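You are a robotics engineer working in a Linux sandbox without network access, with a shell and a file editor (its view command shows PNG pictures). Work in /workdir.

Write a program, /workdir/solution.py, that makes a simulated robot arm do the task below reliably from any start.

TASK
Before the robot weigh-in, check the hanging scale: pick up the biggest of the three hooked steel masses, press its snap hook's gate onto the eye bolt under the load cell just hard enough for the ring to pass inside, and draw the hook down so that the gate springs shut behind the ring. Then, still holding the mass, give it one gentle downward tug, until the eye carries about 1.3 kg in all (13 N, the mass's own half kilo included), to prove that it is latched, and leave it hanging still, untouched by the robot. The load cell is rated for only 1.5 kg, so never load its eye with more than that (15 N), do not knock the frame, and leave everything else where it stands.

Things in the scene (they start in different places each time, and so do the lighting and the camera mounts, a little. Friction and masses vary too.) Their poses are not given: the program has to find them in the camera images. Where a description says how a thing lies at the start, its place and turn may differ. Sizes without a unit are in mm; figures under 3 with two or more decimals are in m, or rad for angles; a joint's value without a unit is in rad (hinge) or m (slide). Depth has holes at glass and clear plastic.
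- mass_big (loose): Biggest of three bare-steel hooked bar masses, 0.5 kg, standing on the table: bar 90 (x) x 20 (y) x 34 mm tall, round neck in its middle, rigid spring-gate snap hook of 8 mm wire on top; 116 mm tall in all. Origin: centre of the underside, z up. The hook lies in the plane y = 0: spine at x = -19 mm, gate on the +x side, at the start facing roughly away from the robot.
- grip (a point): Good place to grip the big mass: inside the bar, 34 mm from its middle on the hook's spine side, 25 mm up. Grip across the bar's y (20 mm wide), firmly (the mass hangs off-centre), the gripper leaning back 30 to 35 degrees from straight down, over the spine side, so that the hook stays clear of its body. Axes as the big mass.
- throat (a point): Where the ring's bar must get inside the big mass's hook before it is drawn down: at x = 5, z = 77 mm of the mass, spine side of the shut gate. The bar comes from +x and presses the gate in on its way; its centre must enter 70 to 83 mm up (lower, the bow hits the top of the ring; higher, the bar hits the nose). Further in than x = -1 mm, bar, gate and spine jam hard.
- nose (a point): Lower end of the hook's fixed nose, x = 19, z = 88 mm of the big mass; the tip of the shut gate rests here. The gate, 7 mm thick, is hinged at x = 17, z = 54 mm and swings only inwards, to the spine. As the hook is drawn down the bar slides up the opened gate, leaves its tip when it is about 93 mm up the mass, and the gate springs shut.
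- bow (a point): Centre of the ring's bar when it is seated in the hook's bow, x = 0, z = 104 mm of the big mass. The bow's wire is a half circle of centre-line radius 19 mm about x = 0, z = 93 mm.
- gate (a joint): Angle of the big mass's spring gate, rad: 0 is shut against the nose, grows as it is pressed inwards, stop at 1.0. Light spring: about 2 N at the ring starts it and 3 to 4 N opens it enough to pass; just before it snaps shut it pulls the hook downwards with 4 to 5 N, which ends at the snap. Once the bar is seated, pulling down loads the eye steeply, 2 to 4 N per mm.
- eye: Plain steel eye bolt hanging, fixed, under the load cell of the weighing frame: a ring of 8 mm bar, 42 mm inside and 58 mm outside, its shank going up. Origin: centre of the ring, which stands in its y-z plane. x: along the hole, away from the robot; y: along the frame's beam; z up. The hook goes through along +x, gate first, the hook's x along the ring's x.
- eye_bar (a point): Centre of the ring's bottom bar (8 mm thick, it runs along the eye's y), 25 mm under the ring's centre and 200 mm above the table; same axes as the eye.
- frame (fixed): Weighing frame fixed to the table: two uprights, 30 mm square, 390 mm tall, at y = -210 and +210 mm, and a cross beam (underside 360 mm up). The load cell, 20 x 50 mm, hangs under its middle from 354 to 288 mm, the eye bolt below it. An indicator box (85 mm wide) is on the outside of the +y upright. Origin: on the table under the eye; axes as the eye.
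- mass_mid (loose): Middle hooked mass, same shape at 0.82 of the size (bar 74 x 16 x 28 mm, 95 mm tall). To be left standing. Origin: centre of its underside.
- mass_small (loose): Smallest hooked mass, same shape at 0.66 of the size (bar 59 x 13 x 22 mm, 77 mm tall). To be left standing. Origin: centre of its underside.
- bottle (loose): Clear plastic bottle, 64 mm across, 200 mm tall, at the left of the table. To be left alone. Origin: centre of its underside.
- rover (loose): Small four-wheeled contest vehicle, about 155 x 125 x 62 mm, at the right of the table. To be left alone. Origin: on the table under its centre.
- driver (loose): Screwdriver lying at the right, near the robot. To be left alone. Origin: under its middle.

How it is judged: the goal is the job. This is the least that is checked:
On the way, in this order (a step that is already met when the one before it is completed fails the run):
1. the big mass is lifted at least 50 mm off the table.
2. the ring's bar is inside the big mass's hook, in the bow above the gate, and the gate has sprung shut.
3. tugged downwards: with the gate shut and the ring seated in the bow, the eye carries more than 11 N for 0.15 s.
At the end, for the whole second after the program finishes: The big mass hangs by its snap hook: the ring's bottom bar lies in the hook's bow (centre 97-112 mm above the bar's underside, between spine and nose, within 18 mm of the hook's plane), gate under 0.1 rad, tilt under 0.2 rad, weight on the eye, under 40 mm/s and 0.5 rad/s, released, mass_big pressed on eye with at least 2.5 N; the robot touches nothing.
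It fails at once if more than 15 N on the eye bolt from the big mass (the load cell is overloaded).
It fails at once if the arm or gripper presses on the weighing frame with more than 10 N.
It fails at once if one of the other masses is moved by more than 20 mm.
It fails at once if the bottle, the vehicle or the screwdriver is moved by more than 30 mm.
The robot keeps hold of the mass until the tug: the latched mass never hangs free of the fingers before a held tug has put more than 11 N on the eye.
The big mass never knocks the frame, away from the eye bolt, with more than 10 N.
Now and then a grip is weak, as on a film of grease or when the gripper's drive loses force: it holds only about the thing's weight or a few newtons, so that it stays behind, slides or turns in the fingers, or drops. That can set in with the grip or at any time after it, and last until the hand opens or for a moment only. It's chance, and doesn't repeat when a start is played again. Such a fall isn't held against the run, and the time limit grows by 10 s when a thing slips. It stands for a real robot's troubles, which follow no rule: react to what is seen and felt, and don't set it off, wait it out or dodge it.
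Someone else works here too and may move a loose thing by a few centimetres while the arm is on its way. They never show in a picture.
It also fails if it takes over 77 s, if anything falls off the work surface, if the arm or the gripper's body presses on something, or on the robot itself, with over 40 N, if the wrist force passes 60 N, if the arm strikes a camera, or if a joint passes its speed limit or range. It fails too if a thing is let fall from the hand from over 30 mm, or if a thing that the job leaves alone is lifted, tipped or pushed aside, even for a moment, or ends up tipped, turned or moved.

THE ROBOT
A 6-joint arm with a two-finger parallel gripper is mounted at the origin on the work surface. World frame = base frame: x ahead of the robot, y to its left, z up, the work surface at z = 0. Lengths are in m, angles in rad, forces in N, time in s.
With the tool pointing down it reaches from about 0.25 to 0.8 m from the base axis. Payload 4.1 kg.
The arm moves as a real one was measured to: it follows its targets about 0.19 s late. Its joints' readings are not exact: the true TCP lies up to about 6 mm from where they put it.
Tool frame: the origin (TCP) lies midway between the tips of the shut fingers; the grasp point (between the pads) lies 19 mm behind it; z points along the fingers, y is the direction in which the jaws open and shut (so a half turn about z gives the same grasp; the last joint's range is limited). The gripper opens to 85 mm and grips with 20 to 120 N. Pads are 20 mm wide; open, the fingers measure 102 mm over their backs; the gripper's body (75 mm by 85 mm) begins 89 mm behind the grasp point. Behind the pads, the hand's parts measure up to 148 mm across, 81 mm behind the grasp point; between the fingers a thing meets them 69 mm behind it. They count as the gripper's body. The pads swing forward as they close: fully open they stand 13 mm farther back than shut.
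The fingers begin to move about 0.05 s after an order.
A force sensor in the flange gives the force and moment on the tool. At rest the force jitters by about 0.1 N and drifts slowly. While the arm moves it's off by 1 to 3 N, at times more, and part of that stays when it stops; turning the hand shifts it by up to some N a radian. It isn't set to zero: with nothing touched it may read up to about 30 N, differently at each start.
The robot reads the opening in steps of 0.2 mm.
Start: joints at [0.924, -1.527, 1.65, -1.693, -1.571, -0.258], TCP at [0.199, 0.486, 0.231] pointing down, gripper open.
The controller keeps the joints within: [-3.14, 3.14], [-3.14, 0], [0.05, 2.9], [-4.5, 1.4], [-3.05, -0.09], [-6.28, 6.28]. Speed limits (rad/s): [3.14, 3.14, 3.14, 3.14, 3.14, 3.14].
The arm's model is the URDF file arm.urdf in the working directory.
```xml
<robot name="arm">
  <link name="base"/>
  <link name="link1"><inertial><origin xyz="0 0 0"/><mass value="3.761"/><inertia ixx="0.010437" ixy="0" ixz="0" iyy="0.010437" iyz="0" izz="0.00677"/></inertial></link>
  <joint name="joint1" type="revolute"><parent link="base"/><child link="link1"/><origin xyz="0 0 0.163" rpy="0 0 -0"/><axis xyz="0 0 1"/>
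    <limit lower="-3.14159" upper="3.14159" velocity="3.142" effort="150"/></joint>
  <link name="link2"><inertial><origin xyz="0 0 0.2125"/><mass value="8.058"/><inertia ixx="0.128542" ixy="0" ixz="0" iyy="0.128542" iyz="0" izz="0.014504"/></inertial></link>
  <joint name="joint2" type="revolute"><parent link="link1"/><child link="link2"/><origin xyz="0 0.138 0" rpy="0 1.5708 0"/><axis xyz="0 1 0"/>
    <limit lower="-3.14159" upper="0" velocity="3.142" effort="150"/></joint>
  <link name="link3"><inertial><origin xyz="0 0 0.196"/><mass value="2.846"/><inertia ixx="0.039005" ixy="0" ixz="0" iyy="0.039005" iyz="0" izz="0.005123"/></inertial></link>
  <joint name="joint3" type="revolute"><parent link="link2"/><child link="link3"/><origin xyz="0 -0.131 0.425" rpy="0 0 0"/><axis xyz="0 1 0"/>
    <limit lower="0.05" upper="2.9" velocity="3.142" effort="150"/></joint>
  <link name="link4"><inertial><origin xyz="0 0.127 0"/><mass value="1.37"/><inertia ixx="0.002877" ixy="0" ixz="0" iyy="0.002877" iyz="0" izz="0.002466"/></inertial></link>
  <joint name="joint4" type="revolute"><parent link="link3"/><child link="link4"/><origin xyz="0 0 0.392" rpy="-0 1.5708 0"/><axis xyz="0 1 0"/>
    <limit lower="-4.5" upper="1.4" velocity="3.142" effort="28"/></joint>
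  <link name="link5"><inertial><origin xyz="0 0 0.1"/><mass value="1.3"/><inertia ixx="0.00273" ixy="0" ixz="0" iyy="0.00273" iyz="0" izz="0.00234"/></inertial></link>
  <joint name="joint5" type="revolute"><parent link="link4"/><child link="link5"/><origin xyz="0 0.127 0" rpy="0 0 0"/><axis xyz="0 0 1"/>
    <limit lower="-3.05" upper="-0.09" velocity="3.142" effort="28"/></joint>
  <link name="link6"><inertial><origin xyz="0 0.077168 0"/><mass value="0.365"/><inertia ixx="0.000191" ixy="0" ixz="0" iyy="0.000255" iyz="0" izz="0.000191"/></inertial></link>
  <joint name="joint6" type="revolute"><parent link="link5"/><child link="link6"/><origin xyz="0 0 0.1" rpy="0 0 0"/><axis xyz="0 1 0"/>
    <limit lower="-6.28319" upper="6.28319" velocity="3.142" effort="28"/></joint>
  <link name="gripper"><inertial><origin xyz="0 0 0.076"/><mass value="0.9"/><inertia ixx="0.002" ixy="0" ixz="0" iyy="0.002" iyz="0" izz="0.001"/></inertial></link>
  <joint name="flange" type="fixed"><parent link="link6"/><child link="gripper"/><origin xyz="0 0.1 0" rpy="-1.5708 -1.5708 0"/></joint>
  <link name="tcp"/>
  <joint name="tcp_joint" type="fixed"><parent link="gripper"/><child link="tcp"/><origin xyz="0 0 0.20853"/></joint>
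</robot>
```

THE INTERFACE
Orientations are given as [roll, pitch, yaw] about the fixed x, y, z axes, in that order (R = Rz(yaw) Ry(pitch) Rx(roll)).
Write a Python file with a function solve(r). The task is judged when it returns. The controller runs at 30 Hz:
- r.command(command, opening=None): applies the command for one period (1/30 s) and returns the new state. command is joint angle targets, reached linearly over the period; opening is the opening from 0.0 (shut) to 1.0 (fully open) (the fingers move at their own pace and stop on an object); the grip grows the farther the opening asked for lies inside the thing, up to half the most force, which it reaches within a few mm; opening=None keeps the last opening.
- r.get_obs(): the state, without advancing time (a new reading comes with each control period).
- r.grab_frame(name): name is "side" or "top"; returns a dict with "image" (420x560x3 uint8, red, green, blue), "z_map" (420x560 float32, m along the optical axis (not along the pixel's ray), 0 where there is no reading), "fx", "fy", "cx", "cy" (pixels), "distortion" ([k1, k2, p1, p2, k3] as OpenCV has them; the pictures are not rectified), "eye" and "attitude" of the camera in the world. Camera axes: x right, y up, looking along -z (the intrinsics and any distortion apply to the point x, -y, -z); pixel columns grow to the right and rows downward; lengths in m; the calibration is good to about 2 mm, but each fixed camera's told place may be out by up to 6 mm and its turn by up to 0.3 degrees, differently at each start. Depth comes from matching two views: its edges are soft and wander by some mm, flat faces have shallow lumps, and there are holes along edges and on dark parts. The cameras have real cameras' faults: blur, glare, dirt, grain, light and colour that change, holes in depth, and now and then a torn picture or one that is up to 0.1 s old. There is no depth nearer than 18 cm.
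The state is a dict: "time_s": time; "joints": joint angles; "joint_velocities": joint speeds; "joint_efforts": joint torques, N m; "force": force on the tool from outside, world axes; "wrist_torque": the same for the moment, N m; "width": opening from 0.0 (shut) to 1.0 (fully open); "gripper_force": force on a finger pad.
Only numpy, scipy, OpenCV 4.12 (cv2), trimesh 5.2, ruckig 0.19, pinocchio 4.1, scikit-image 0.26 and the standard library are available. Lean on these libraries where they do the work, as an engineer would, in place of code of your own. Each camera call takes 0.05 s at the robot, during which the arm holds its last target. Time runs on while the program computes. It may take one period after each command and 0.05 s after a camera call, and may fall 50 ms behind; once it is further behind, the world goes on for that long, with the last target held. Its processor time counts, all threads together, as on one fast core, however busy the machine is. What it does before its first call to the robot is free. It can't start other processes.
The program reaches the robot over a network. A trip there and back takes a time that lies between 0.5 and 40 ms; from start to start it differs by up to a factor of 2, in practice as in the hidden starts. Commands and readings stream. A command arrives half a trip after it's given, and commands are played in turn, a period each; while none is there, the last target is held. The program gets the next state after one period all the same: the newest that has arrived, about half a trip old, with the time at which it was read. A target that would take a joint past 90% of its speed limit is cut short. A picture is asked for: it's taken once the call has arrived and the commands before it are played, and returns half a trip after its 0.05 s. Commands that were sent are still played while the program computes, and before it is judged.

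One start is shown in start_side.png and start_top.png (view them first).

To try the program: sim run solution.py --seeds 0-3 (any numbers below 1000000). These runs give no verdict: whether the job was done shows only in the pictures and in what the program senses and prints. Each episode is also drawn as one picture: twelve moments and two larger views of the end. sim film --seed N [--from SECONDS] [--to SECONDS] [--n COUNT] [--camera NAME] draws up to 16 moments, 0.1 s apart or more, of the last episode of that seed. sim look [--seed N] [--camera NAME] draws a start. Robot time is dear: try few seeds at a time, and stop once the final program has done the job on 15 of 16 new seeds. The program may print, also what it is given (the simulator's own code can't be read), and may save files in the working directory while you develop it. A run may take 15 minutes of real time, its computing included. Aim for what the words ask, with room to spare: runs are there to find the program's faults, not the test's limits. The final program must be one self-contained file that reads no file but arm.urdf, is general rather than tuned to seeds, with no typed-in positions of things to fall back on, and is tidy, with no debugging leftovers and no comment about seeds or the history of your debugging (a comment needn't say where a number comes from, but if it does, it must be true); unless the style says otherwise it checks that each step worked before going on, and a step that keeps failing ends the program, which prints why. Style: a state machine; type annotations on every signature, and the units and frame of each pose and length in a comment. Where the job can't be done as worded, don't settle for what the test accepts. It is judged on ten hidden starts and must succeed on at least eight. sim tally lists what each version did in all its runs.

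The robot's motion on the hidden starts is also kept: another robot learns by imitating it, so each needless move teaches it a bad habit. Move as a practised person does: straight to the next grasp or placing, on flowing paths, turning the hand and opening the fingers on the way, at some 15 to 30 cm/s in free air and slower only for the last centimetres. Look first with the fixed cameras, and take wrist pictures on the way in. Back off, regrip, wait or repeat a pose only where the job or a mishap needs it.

View /workdir/start_side.png

View /workdir/start_top.png

```bash
cd /workdir; ls -la; sim --help; sim run --help; sim look --help; sim film --help; nproc; python3 -V; python3 -c "import matplotlib; print(matplotlib.__version__)"
```

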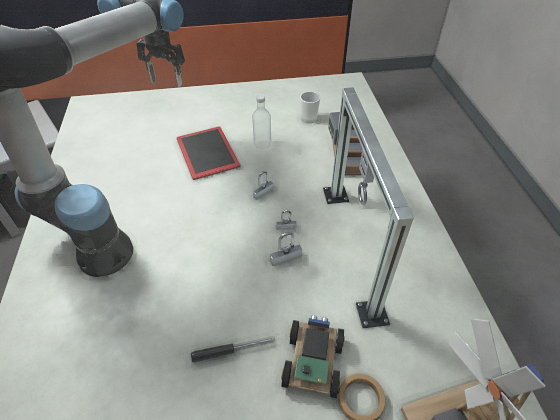

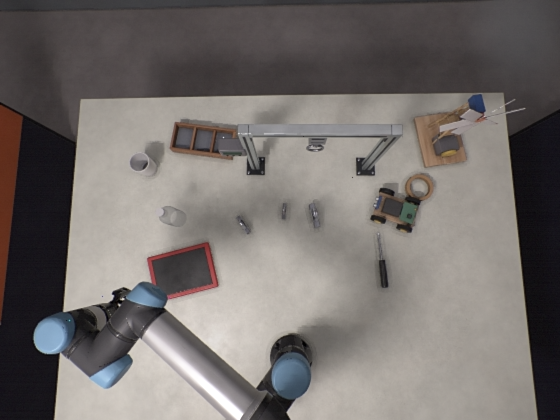

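```text
total 612
drwxr-xr-x  3 agent agent   4096 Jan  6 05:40 .
drwxr-xr-x 23 root  root    4096 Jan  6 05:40 ..
-rw-r--r--  1 agent agent   2854 Jan  1  1970 arm.urdf
drwxr-xr-x  2 agent agent   4096 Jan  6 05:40 pics
-rw-r--r--  1 agent agent 349256 Jan  1  1970 start_side.png
-rw-r--r--  1 agent agent 255668 Jan  1  1970 start_top.png
usage: sim [-h] {run,look,film,tally} ...

positional arguments:
  {run,look,film,tally}

options:
  -h, --help            show this help message and exit
usage: sim run [-h] [--seeds SEEDS] [--film] program

positional arguments:
  program

options:
  -h, --help     show this help message and exit
  --seeds SEEDS
  --film
usage: sim look [-h] [--seed SEED] [--camera CAMERA]

options:
  -h, --help       show this help message and exit
  --seed SEED
  --camera CAMERA
usage: sim film [-h] [--seed SEED] [--from START] [--to STOP] [--n N]
                [--camera CAMERA]

options:
  -h, --help       show this help message and exit
  --seed SEED
  --from START
  --to STOP
  --n N
  --camera CAMERA
4
Python 3.13.15
Traceback (most recent call last):
  File "<string>", line 1, in <module>
    import matplotlib; print(matplotlib.__version__)
    ^^^^^^^^^^^^^^^^^
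ModuleNotFoundError: No module named 'matplotlib'
```

```bash
cd /workdir; mkdir -p dev data; cat > dev/cap.py <<'E'
import numpy as np, pickle, time
def solve(r):
    o=r.get_obs(); print(o)
    fr=[]
    for i in range(4):
        for n in ("side","top"):
            f=r.grab_frame(n); f['name']=n; fr.append(f)
    print({k:v for k,v in fr[0].items() if k not in('image','z_map')})
    print({k:v for k,v in fr[1].items() if k not in('image','z_map')})
    print(r.get_obs()['time_s'])
    pickle.dump(fr,open('/workdir/data/cap_%d.pkl'%int(time.time()*1000),'wb'))
E
sim run dev/cap.py --seeds 0-3; ls -la data pics
```

```text
seed 0: ran (1.73 s)
  peaks (forces smoothed over 0.04 s; joint_speed as a share of its limit): {'wrist_N': 0.03, 'joint_speed': 0.0}
  printed:
    {'time_s': 0.0, 'joints': array([ 0.923892, -1.527096,  1.649604, -1.6932  , -1.5708  , -0.258108]), 'joint_velocities': array([ 7.93014058e-04, -5.50850622e-04, -1.92183967e-03, -4.26010639e-04,
           -1.27502808e-03,  2.05284550e-05]), 'joint_efforts': array([ 4.55109766e-03, -2.50911277e+01, -2.29290448e+01, -2.50258343e+00,
           -8.74839099e-03,  2.22123786e-03]), 'force': array([  4.80582365,   8.70653022, -14.54961175]), 'wrist_torque': array([ 0.21558226, -0.27655623, -0.09305457]), 'gripper_force': 0.0, 'width': 1.0007259953161591}
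    {'fx': 428.39124999999996, 'fy': 428.39124999999996, 'cx': 276.79625000000004, 'cy': 189.97875, 'distortion': array([0., 0., 0., 0., 0.]), 'eye': array([ 0.39445955, -0.78346444,  0.96450221]), 'attitude': array([ 0.77525387, -0.00551776, -0.15753939]), 'name': 'side'}
    {'fx': 342.83375, 'fy': 342.37875, 'cx': 279.4825, 'cy': 208.345, 'distortion': array([-0.05131,  0.06301, -0.00028,  0.00131, -0.0217 ]), 'eye': array([0.34760731, 0.00824306, 1.27618671]), 'attitude': array([ 0.15480886, -0.00181999, -1.57811197]), 'name': 'top'}
    0.4333
seed 1: ran (1.72 s)
  peaks (forces smoothed over 0.04 s; joint_speed as a share of its limit): {'wrist_N': 0.03, 'joint_speed': 0.0}
  printed:
    {'time_s': 0.0, 'joints': array([ 0.923904, -1.527096,  1.649604, -1.6932  , -1.5708  , -0.258096]), 'joint_velocities': array([-0.0003322 ,  0.00024235, -0.00168185,  0.00018348,  0.00185609,
            0.00144029]), 'joint_efforts': array([ 5.73570592e-03, -2.50982910e+01, -2.29263411e+01, -2.50177218e+00,
           -2.71189093e-03,  5.12320412e-03]), 'force': array([ 1.15004816, -8.67825948, -3.76201486]), 'wrist_torque': array([-0.08275934,  0.04130802, -0.10190194]), 'gripper_force': 0.0, 'width': 1.0007259953161591}
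    {'fx': 428.39124999999996, 'fy': 428.39124999999996, 'cx': 276.79625000000004, 'cy': 189.97875, 'distortion': array([0., 0., 0., 0., 0.]), 'eye': array([ 0.39402625, -0.76913553,  0.97892056]), 'attitude': array([ 0.76348029,  0.01974632, -0.18272429]), 'name': 'side'}
    {'fx': 342.83375, 'fy': 342.37875, 'cx': 279.4825, 'cy': 208.345, 'distortion': array([-0.05131,  0.06301, -0.00028,  0.00131, -0.0217 ]), 'eye': array([0.33010129, 0.01881561, 1.2972461 ]), 'attitude': array([ 0.16349627,  0.00403782, -1.590726  ]), 'name': 'top'}
    0.425
seed 2: ran (1.73 s)
  peaks (forces smoothed over 0.04 s; joint_speed as a share of its limit): {'wrist_N': 0.03, 'joint_speed': 0.0}
  printed:
    {'time_s': 0.0, 'joints': array([ 0.923904, -1.527096,  1.649604, -1.6932  , -1.5708  , -0.258096]), 'joint_velocities': array([-0.00053511, -0.00077357,  0.00074237,  0.00083828,  0.00106766,
           -0.00117593]), 'joint_efforts': array([ 4.57072193e-03, -2.51031063e+01, -2.29292583e+01, -2.50269233e+00,
           -8.25271335e-03, -3.89882442e-03]), 'force': array([ -0.36405975,  -2.99611611, -12.58669817]), 'wrist_torque': array([ 0.11454338,  0.16875854, -0.04181509]), 'gripper_force': 0.0, 'width': 1.0007259953161591}
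    {'fx': 428.39124999999996, 'fy': 428.39124999999996, 'cx': 276.79625000000004, 'cy': 189.97875, 'distortion': array([0., 0., 0., 0., 0.]), 'eye': array([ 0.39029969, -0.76520428,  1.00067721]), 'attitude': array([ 0.74081147, -0.01057309, -0.17688769]), 'name': 'side'}
    {'fx': 342.83375, 'fy': 342.37875, 'cx': 279.4825, 'cy': 208.345, 'distortion': array([-0.05131,  0.06301, -0.00028,  0.00131, -0.0217 ]), 'eye': array([0.34153068, 0.03577092, 1.30255551]), 'attitude': array([ 0.15858848, -0.02722051, -1.55634479]), 'name': 'top'}
    0.4333
seed 3: ran (1.72 s)
  peaks (forces smoothed over 0.04 s; joint_speed as a share of its limit): {'wrist_N': 0.03, 'joint_speed': 0.0}
  printed:
    {'time_s': 0.0, 'joints': array([ 0.923904, -1.527096,  1.649604, -1.6932  , -1.5708  , -0.258096]), 'joint_velocities': array([-0.00080308,  0.0007685 , -0.0001143 ,  0.00116218, -0.00023972,
           -0.00079381]), 'joint_efforts': array([-1.38390532e-06, -2.51111964e+01, -2.29304890e+01, -2.49656371e+00,
           -5.67491939e-03, -7.47233592e-04]), 'force': array([4.22447499, 0.24128647, 0.89897633]), 'wrist_torque': array([-7.12920717e-05, -5.71544358e-02, -1.99386251e-02]), 'gripper_force': 0.0, 'width': 1.0007259953161591}
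    {'fx': 428.39124999999996, 'fy': 428.39124999999996, 'cx': 276.79625000000004, 'cy': 189.97875, 'distortion': array([0., 0., 0., 0., 0.]), 'eye': array([ 0.37400599, -0.75961009,  0.96519776]), 'attitude': array([ 0.76391152, -0.0083387 , -0.17081693]), 'name': 'side'}
    {'fx': 342.83375, 'fy': 342.37875, 'cx': 279.4825, 'cy': 208.345, 'distortion': array([-0.05131,  0.06301, -0.00028,  0.00131, -0.0217 ]), 'eye': array([0.3545604 , 0.01897266, 1.30346584]), 'attitude': array([ 0.12874238,  0.00721402, -1.54754918]), 'name': 'top'}
    0.425
4 run
data:
total 51480
drwxr-xr-x 2 agent agent     4096 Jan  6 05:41 .
drwxr-xr-x 5 agent agent     4096 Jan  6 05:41 ..
-rw-r--r-- 1 agent agent 13174126 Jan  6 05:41 cap_1799214071041.pkl
-rw-r--r-- 1 agent agent 13174126 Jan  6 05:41 cap_1799214071396.pkl
-rw-r--r-- 1 agent agent 13174126 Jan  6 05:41 cap_1799214071508.pkl
-rw-r--r-- 1 agent agent 13174126 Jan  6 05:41 cap_1799214071526.pkl

pics:
total 8
drwxr-xr-x 2 agent agent 4096 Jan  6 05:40 .
drwxr-xr-x 5 agent agent 4096 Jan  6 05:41 ..
```

```bash
cd /workdir; cat > dev/v1.py <<'E'
import numpy as np, pickle, glob, cv2
from scipy.spatial.transform import Rotation as Ro
def proj(f,P):
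    R=Ro.from_euler('xyz',f['attitude']).as_matrix()@np.diag([1,-1,-1])
    c=(np.atleast_2d(P)-f['eye'])@R
    K=np.array([[f['fx'],0,f['cx']],[0,f['fy'],f['cy']],[0,0,1]])
    return cv2.projectPoints(c,np.zeros(3),np.zeros(3),K,f['distortion'])[0][:,0]
def cloud(f):
    R=Ro.from_euler('xyz',f['attitude']).as_matrix()@np.diag([1,-1,-1])
    K=np.array([[f['fx'],0,f['cx']],[0,f['fy'],f['cy']],[0,0,1]])
    u,v=np.meshgrid(np.arange(560.),np.arange(420.))
    n=cv2.undistortPoints(np.stack([u,v],-1).reshape(-1,1,2),K,f['distortion']).reshape(420,560,2)
    c=np.dstack([n,np.ones((420,560))])*f['z_map'][...,None]
    return c@R.T+f['eye']
if __name__=='__main__':
  for i,fn in enumerate(sorted(glob.glob('data/cap*'))):
    fr=pickle.load(open(fn,'rb'))
    rows=[]
    for f,(x0,y0,w,h,s) in zip(fr[:2],[(220,130,200,160,4),(210,110,160,128,5)]):
        P=cloud(f); z=P[...,2]
        d=cv2.applyColorMap(np.clip((z+0.01)/0.13*255,0,255).astype(np.uint8),cv2.COLORMAP_TURBO); d[f['z_map']==0]=0
        a=cv2.resize(f['image'][y0:y0+h,x0:x0+w,::-1],None,fx=s,fy=s,interpolation=cv2.INTER_CUBIC)
        b=cv2.resize(d[y0:y0+h,x0:x0+w],None,fx=s,fy=s,interpolation=cv2.INTER_NEAREST)
        rows.append(np.hstack([a,b]))
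    cv2.imwrite(f'dev/v{i}.png',np.vstack(rows))
    print(fr[0]['eye'])
E
python3 dev/v1.py
```

View /workdir/dev/v0.png

View /workdir/dev/v1.png

View /workdir/dev/v2.png

View /workdir/dev/v3.png

```text
[ 0.39445955 -0.78346444  0.96450221]
[ 0.39402625 -0.76913553  0.97892056]
[ 0.39029969 -0.76520428  1.00067721]
[ 0.37400599 -0.75961009  0.96519776]
```

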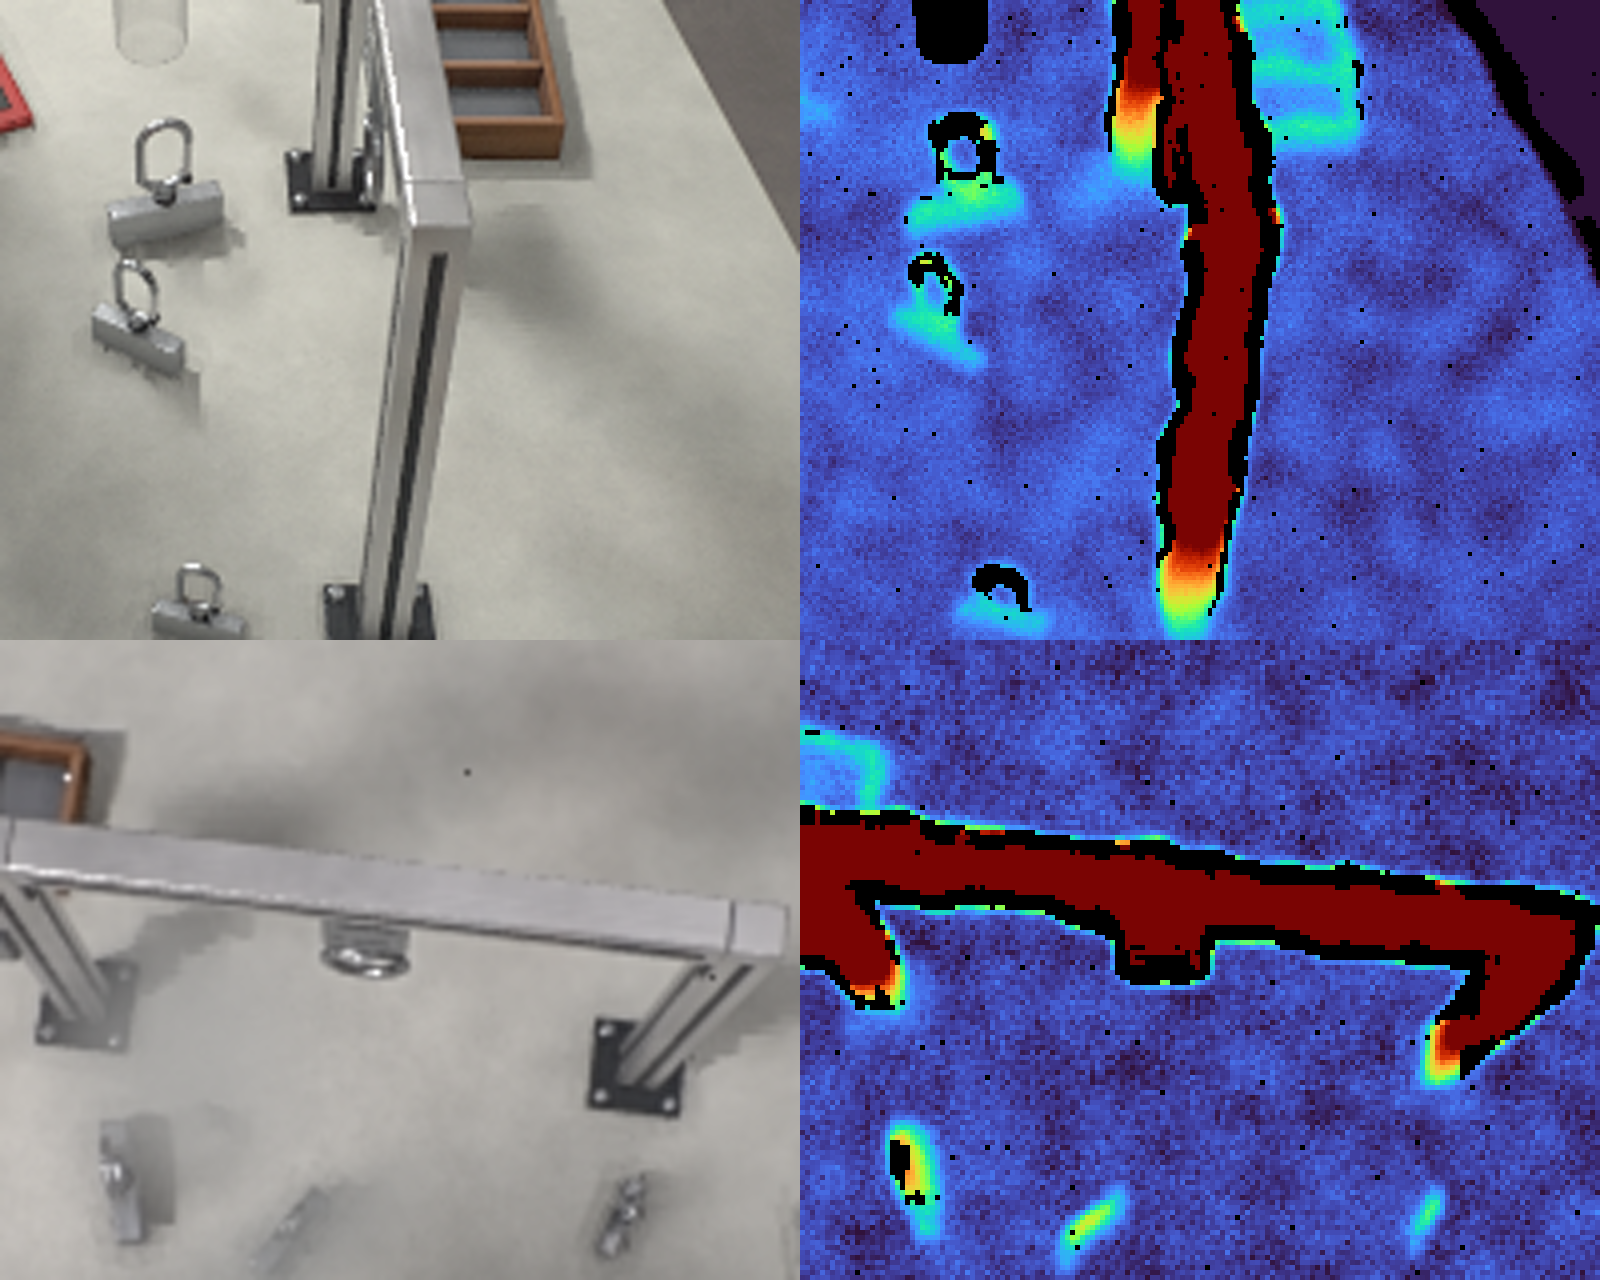

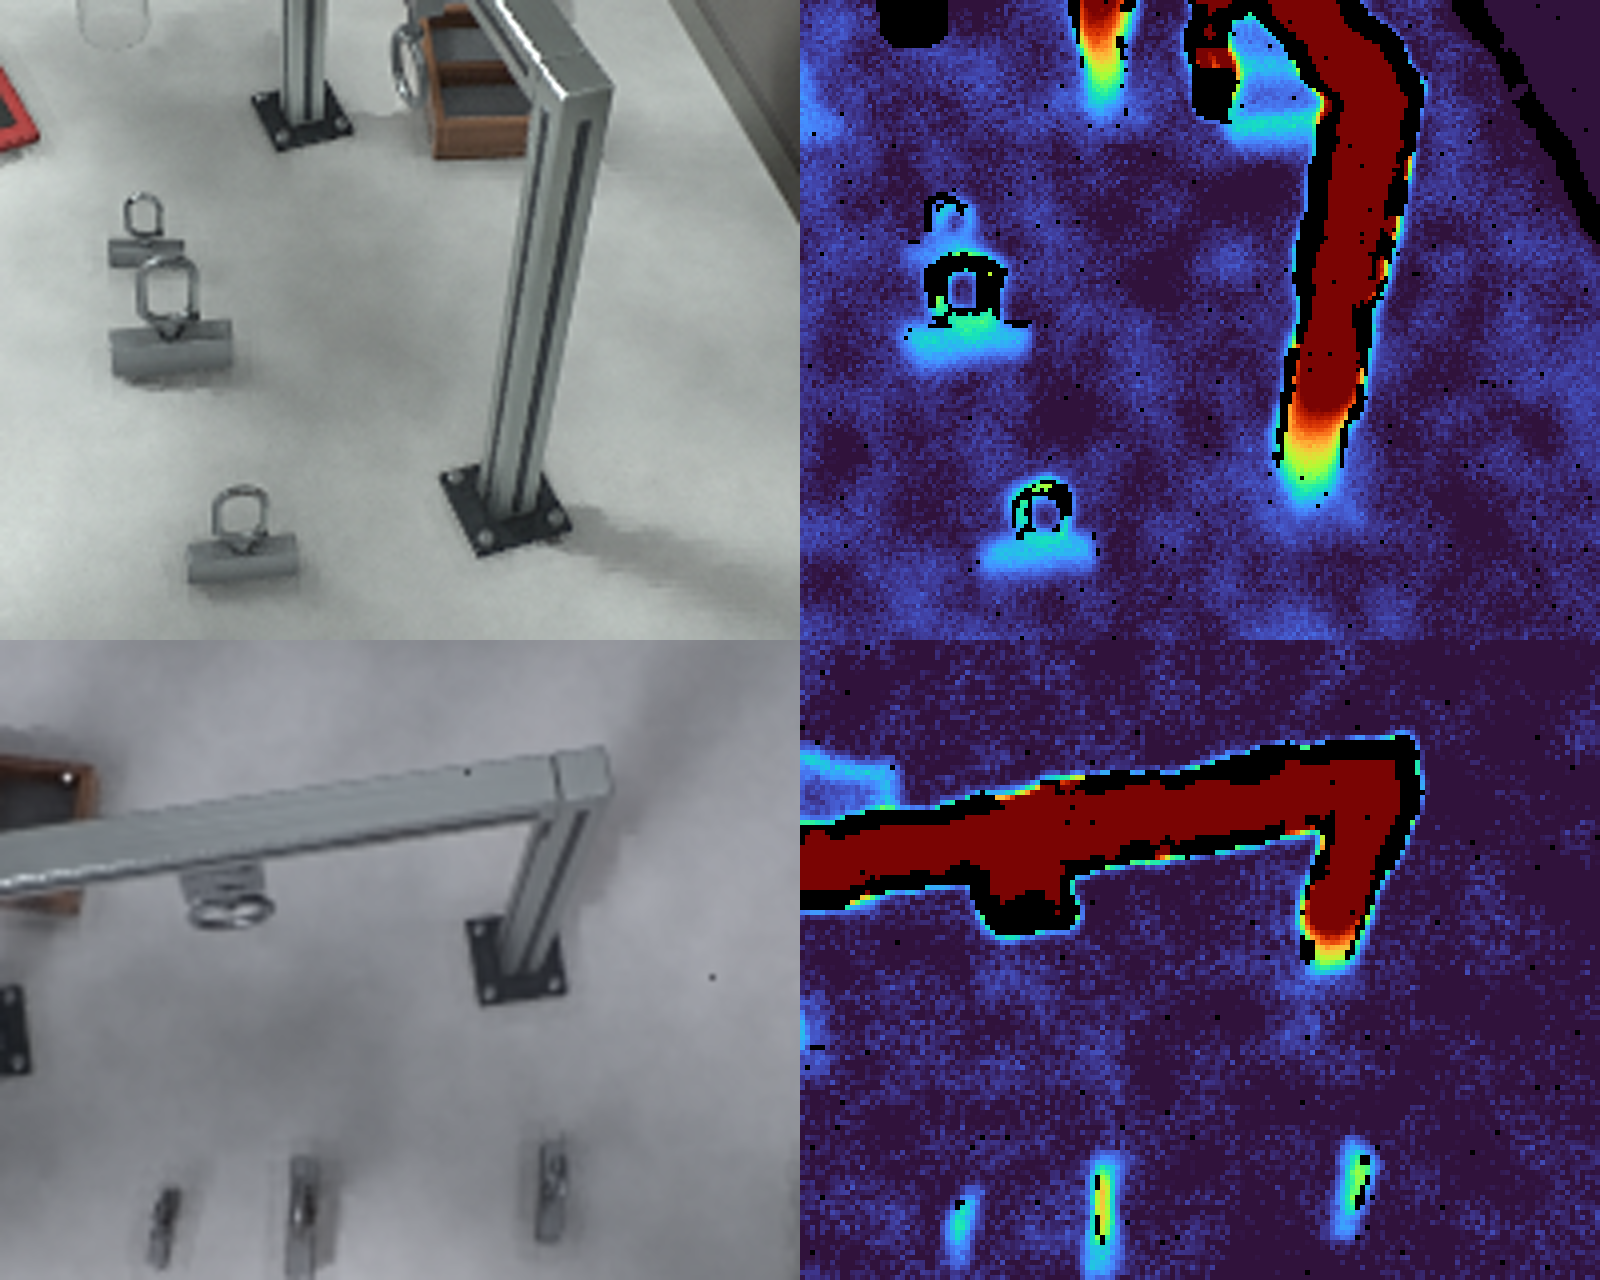

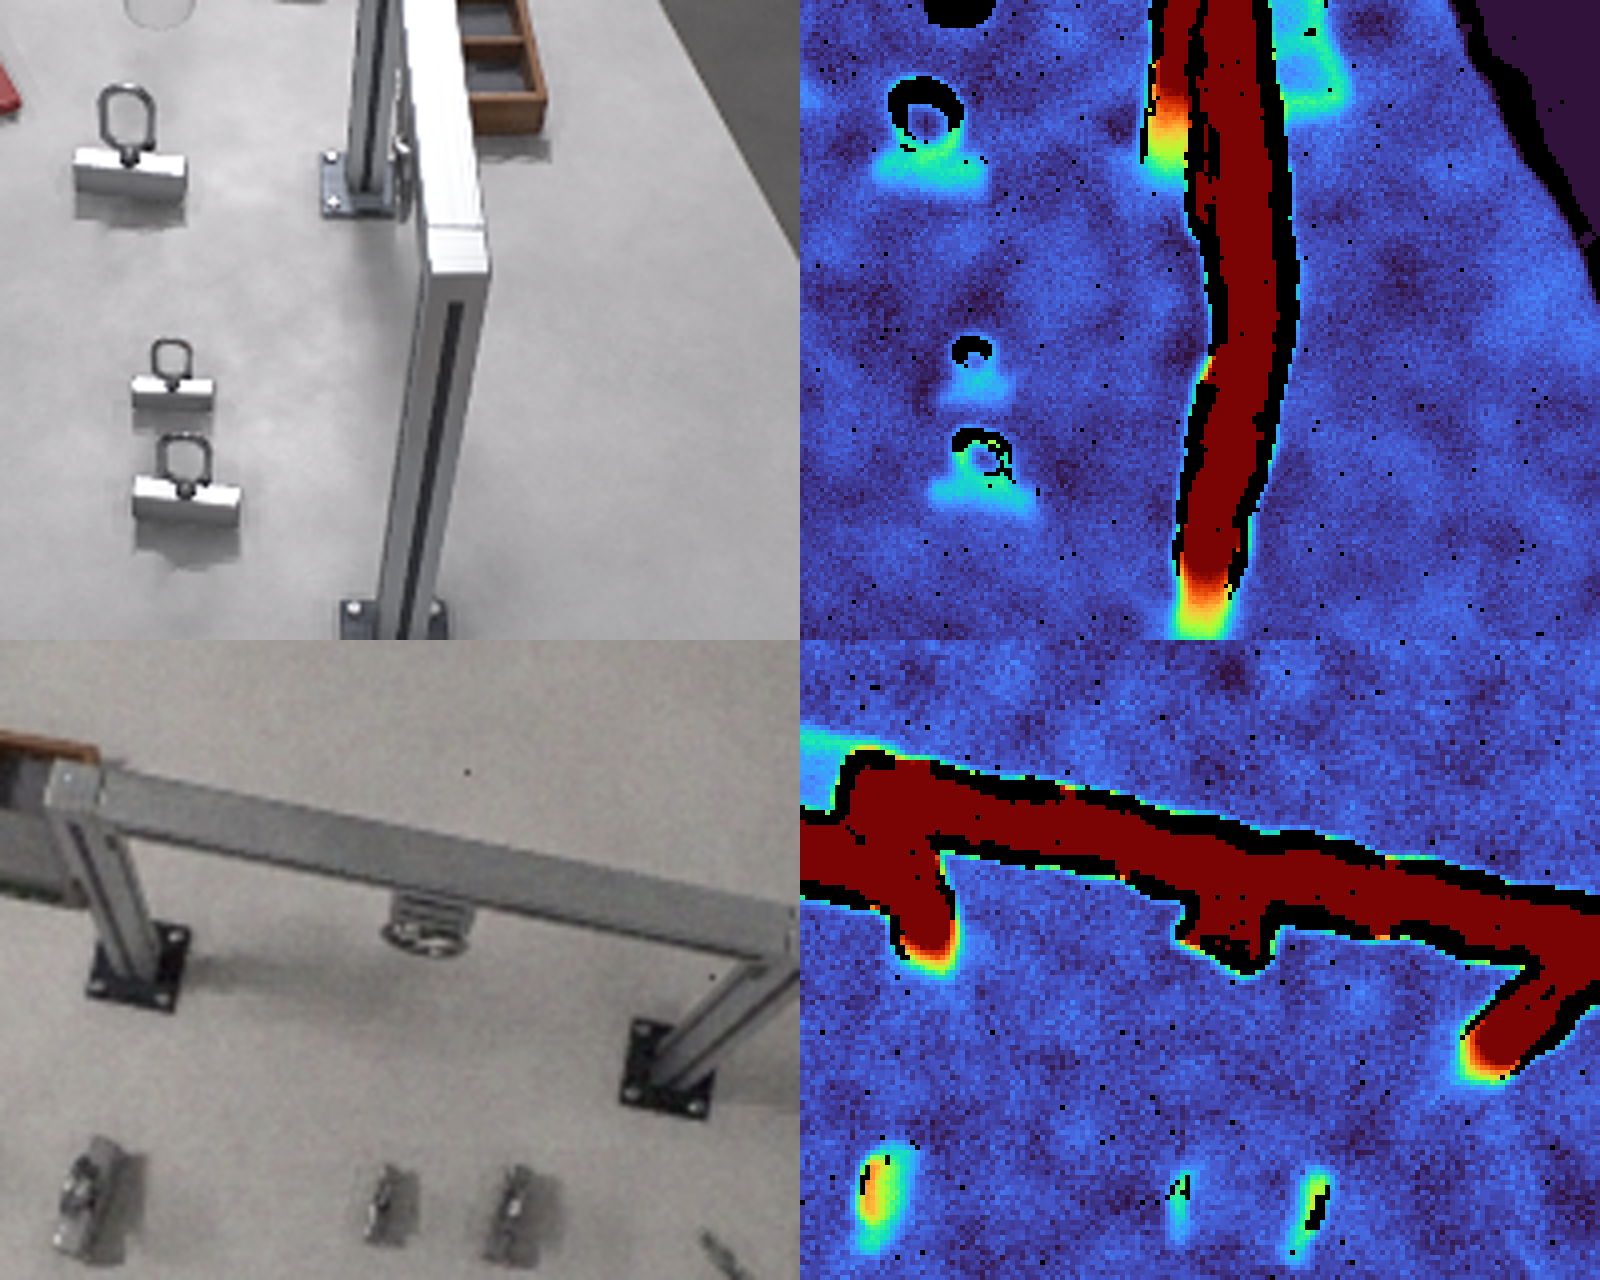

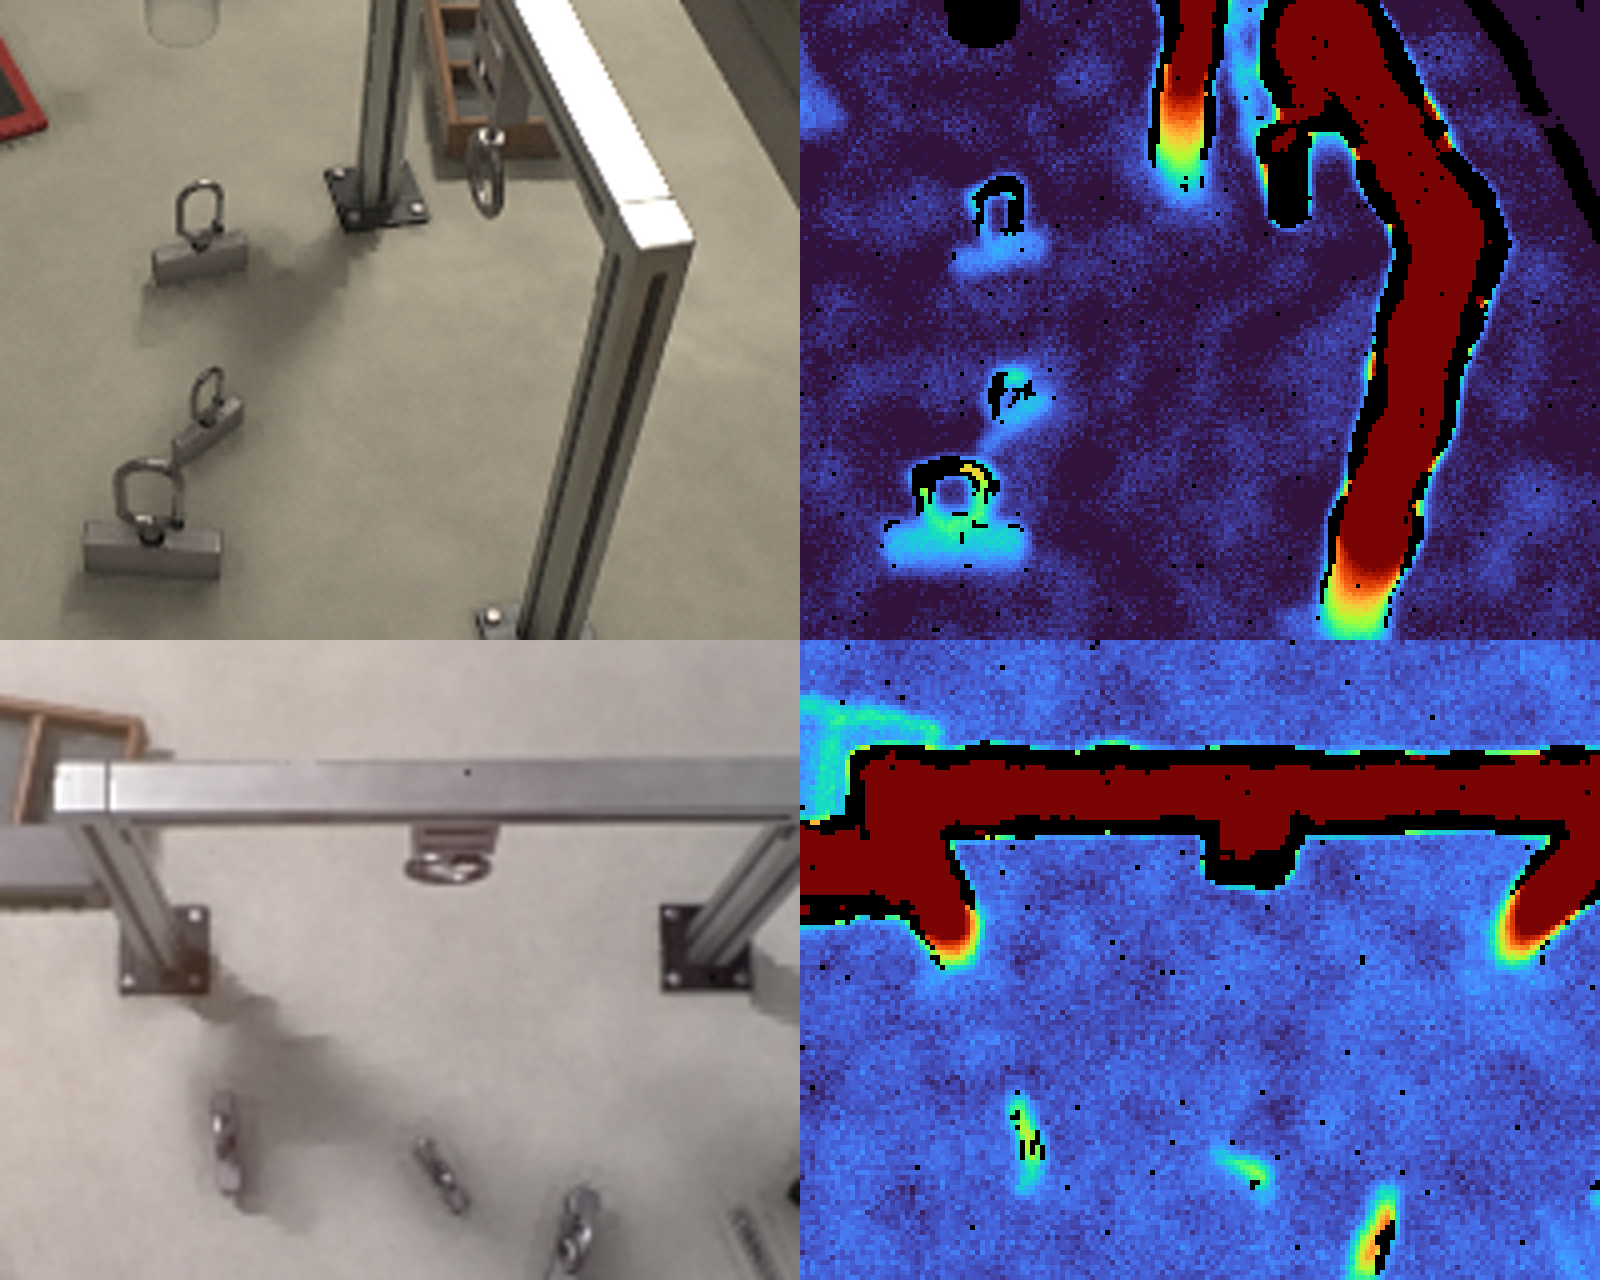

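```bash
cd /workdir; cat > dev/v2.py <<'E'
import sys; sys.path.insert(0,'dev')
from v1 import *
out=[]
for i,fn in enumerate(sorted(glob.glob('data/cap*'))):
    fr=pickle.load(open(fn,'rb'))
    for c in (0,1):
        fs=fr[c::2]
        ims=np.array([f['image'] for f in fs],float); zs=np.array([f['z_map'] for f in fs])
        ok=(zs>0).all(0)
        P=cloud(fs[0]); m=(abs(P[...,2])<0.02)&(P[...,0]>0.2)&(P[...,0]<0.85)&(abs(P[...,1])<0.5)&ok
        A=np.c_[P[m][:,0]-.55,P[m][:,1],np.ones(m.sum())]; co=np.linalg.lstsq(A,P[m][:,2],rcond=None)[0]
        b=(P[...,2]>0.375)&(P[...,2]<.41)&(P[...,0]>0.5)&(P[...,0]<0.9)&ok&(abs(P[...,1])<.3)
        print(i,c,'img std',ims.std(0).mean().round(2),ims.mean((1,2,3)).round(1),'z temporal',np.median(zs.std(0)[m]).round(4),'plane',co.round(4),'res',(A@co-P[m][:,2]).std().round(4),'beam',np.median(P[b],0).round(4))
    box=[(240,150),(242,185),(232,145),(236,238)][i]
    im=np.mean([f['image'] for f in fr[0::2]],0).astype(np.uint8)
    out.append(cv2.resize(im[box[1]:box[1]+45,box[0]:box[0]+45,::-1],None,fx=10,fy=10,interpolation=cv2.INTER_LANCZOS4))
cv2.imwrite('dev/z.png',np.hstack(out))
E
python3 dev/v2.py; sim look --seed 0; ls pics
```

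View /workdir/dev/z.png

```text
0 0 img std 0.73 [128.6 128.6 128.6 128.6] z temporal 0.002 plane [-0.0031  0.005   0.0033] res 0.0041 beam [ 0.6052 -0.0784  0.3884]
0 1 img std 2.62 [123.7 123.7 123.7 129.7] z temporal 0.0022 plane [-0.0005  0.006   0.0006] res 0.0055 beam [ 0.6187 -0.002   0.3884]
1 0 img std 2.42 [133.6 133.7 133.8 133.8] z temporal 0.002 plane [-0.0057  0.0015 -0.0041] res 0.0052 beam [0.6614 0.03   0.3827]
1 1 img std 15.62 [115.8 147.2 157.2 147.2] z temporal 0.0023 plane [-0.0011  0.0098 -0.007 ] res 0.006 beam [0.6525 0.0869 0.3825]
2 0 img std 0.8 [121.3 121.4 121.4 121.4] z temporal 0.0021 plane [0.003  0.0047 0.0006] res 0.0045 beam [ 0.6275 -0.1037  0.3885]
2 1 img std 3.68 [ 98.5  99.5 103.2 103.9] z temporal 0.0023 plane [0.002  0.0049 0.0015] res 0.0052 beam [ 0.638  -0.036   0.3902]
3 0 img std 1.07 [96.4 96.4 96.4 96.4] z temporal 0.002 plane [-0.0002 -0.0005 -0.0057] res 0.005 beam [ 0.6653 -0.0983  0.3828]
3 1 img std 0.83 [114.7 114.6 114.6 114.6] z temporal 0.0023 plane [-0.0009  0.0002  0.0048] res 0.0048 beam [ 0.6635 -0.021   0.3923]
picture: /workdir/pics/look_1.png
look_1.png
```

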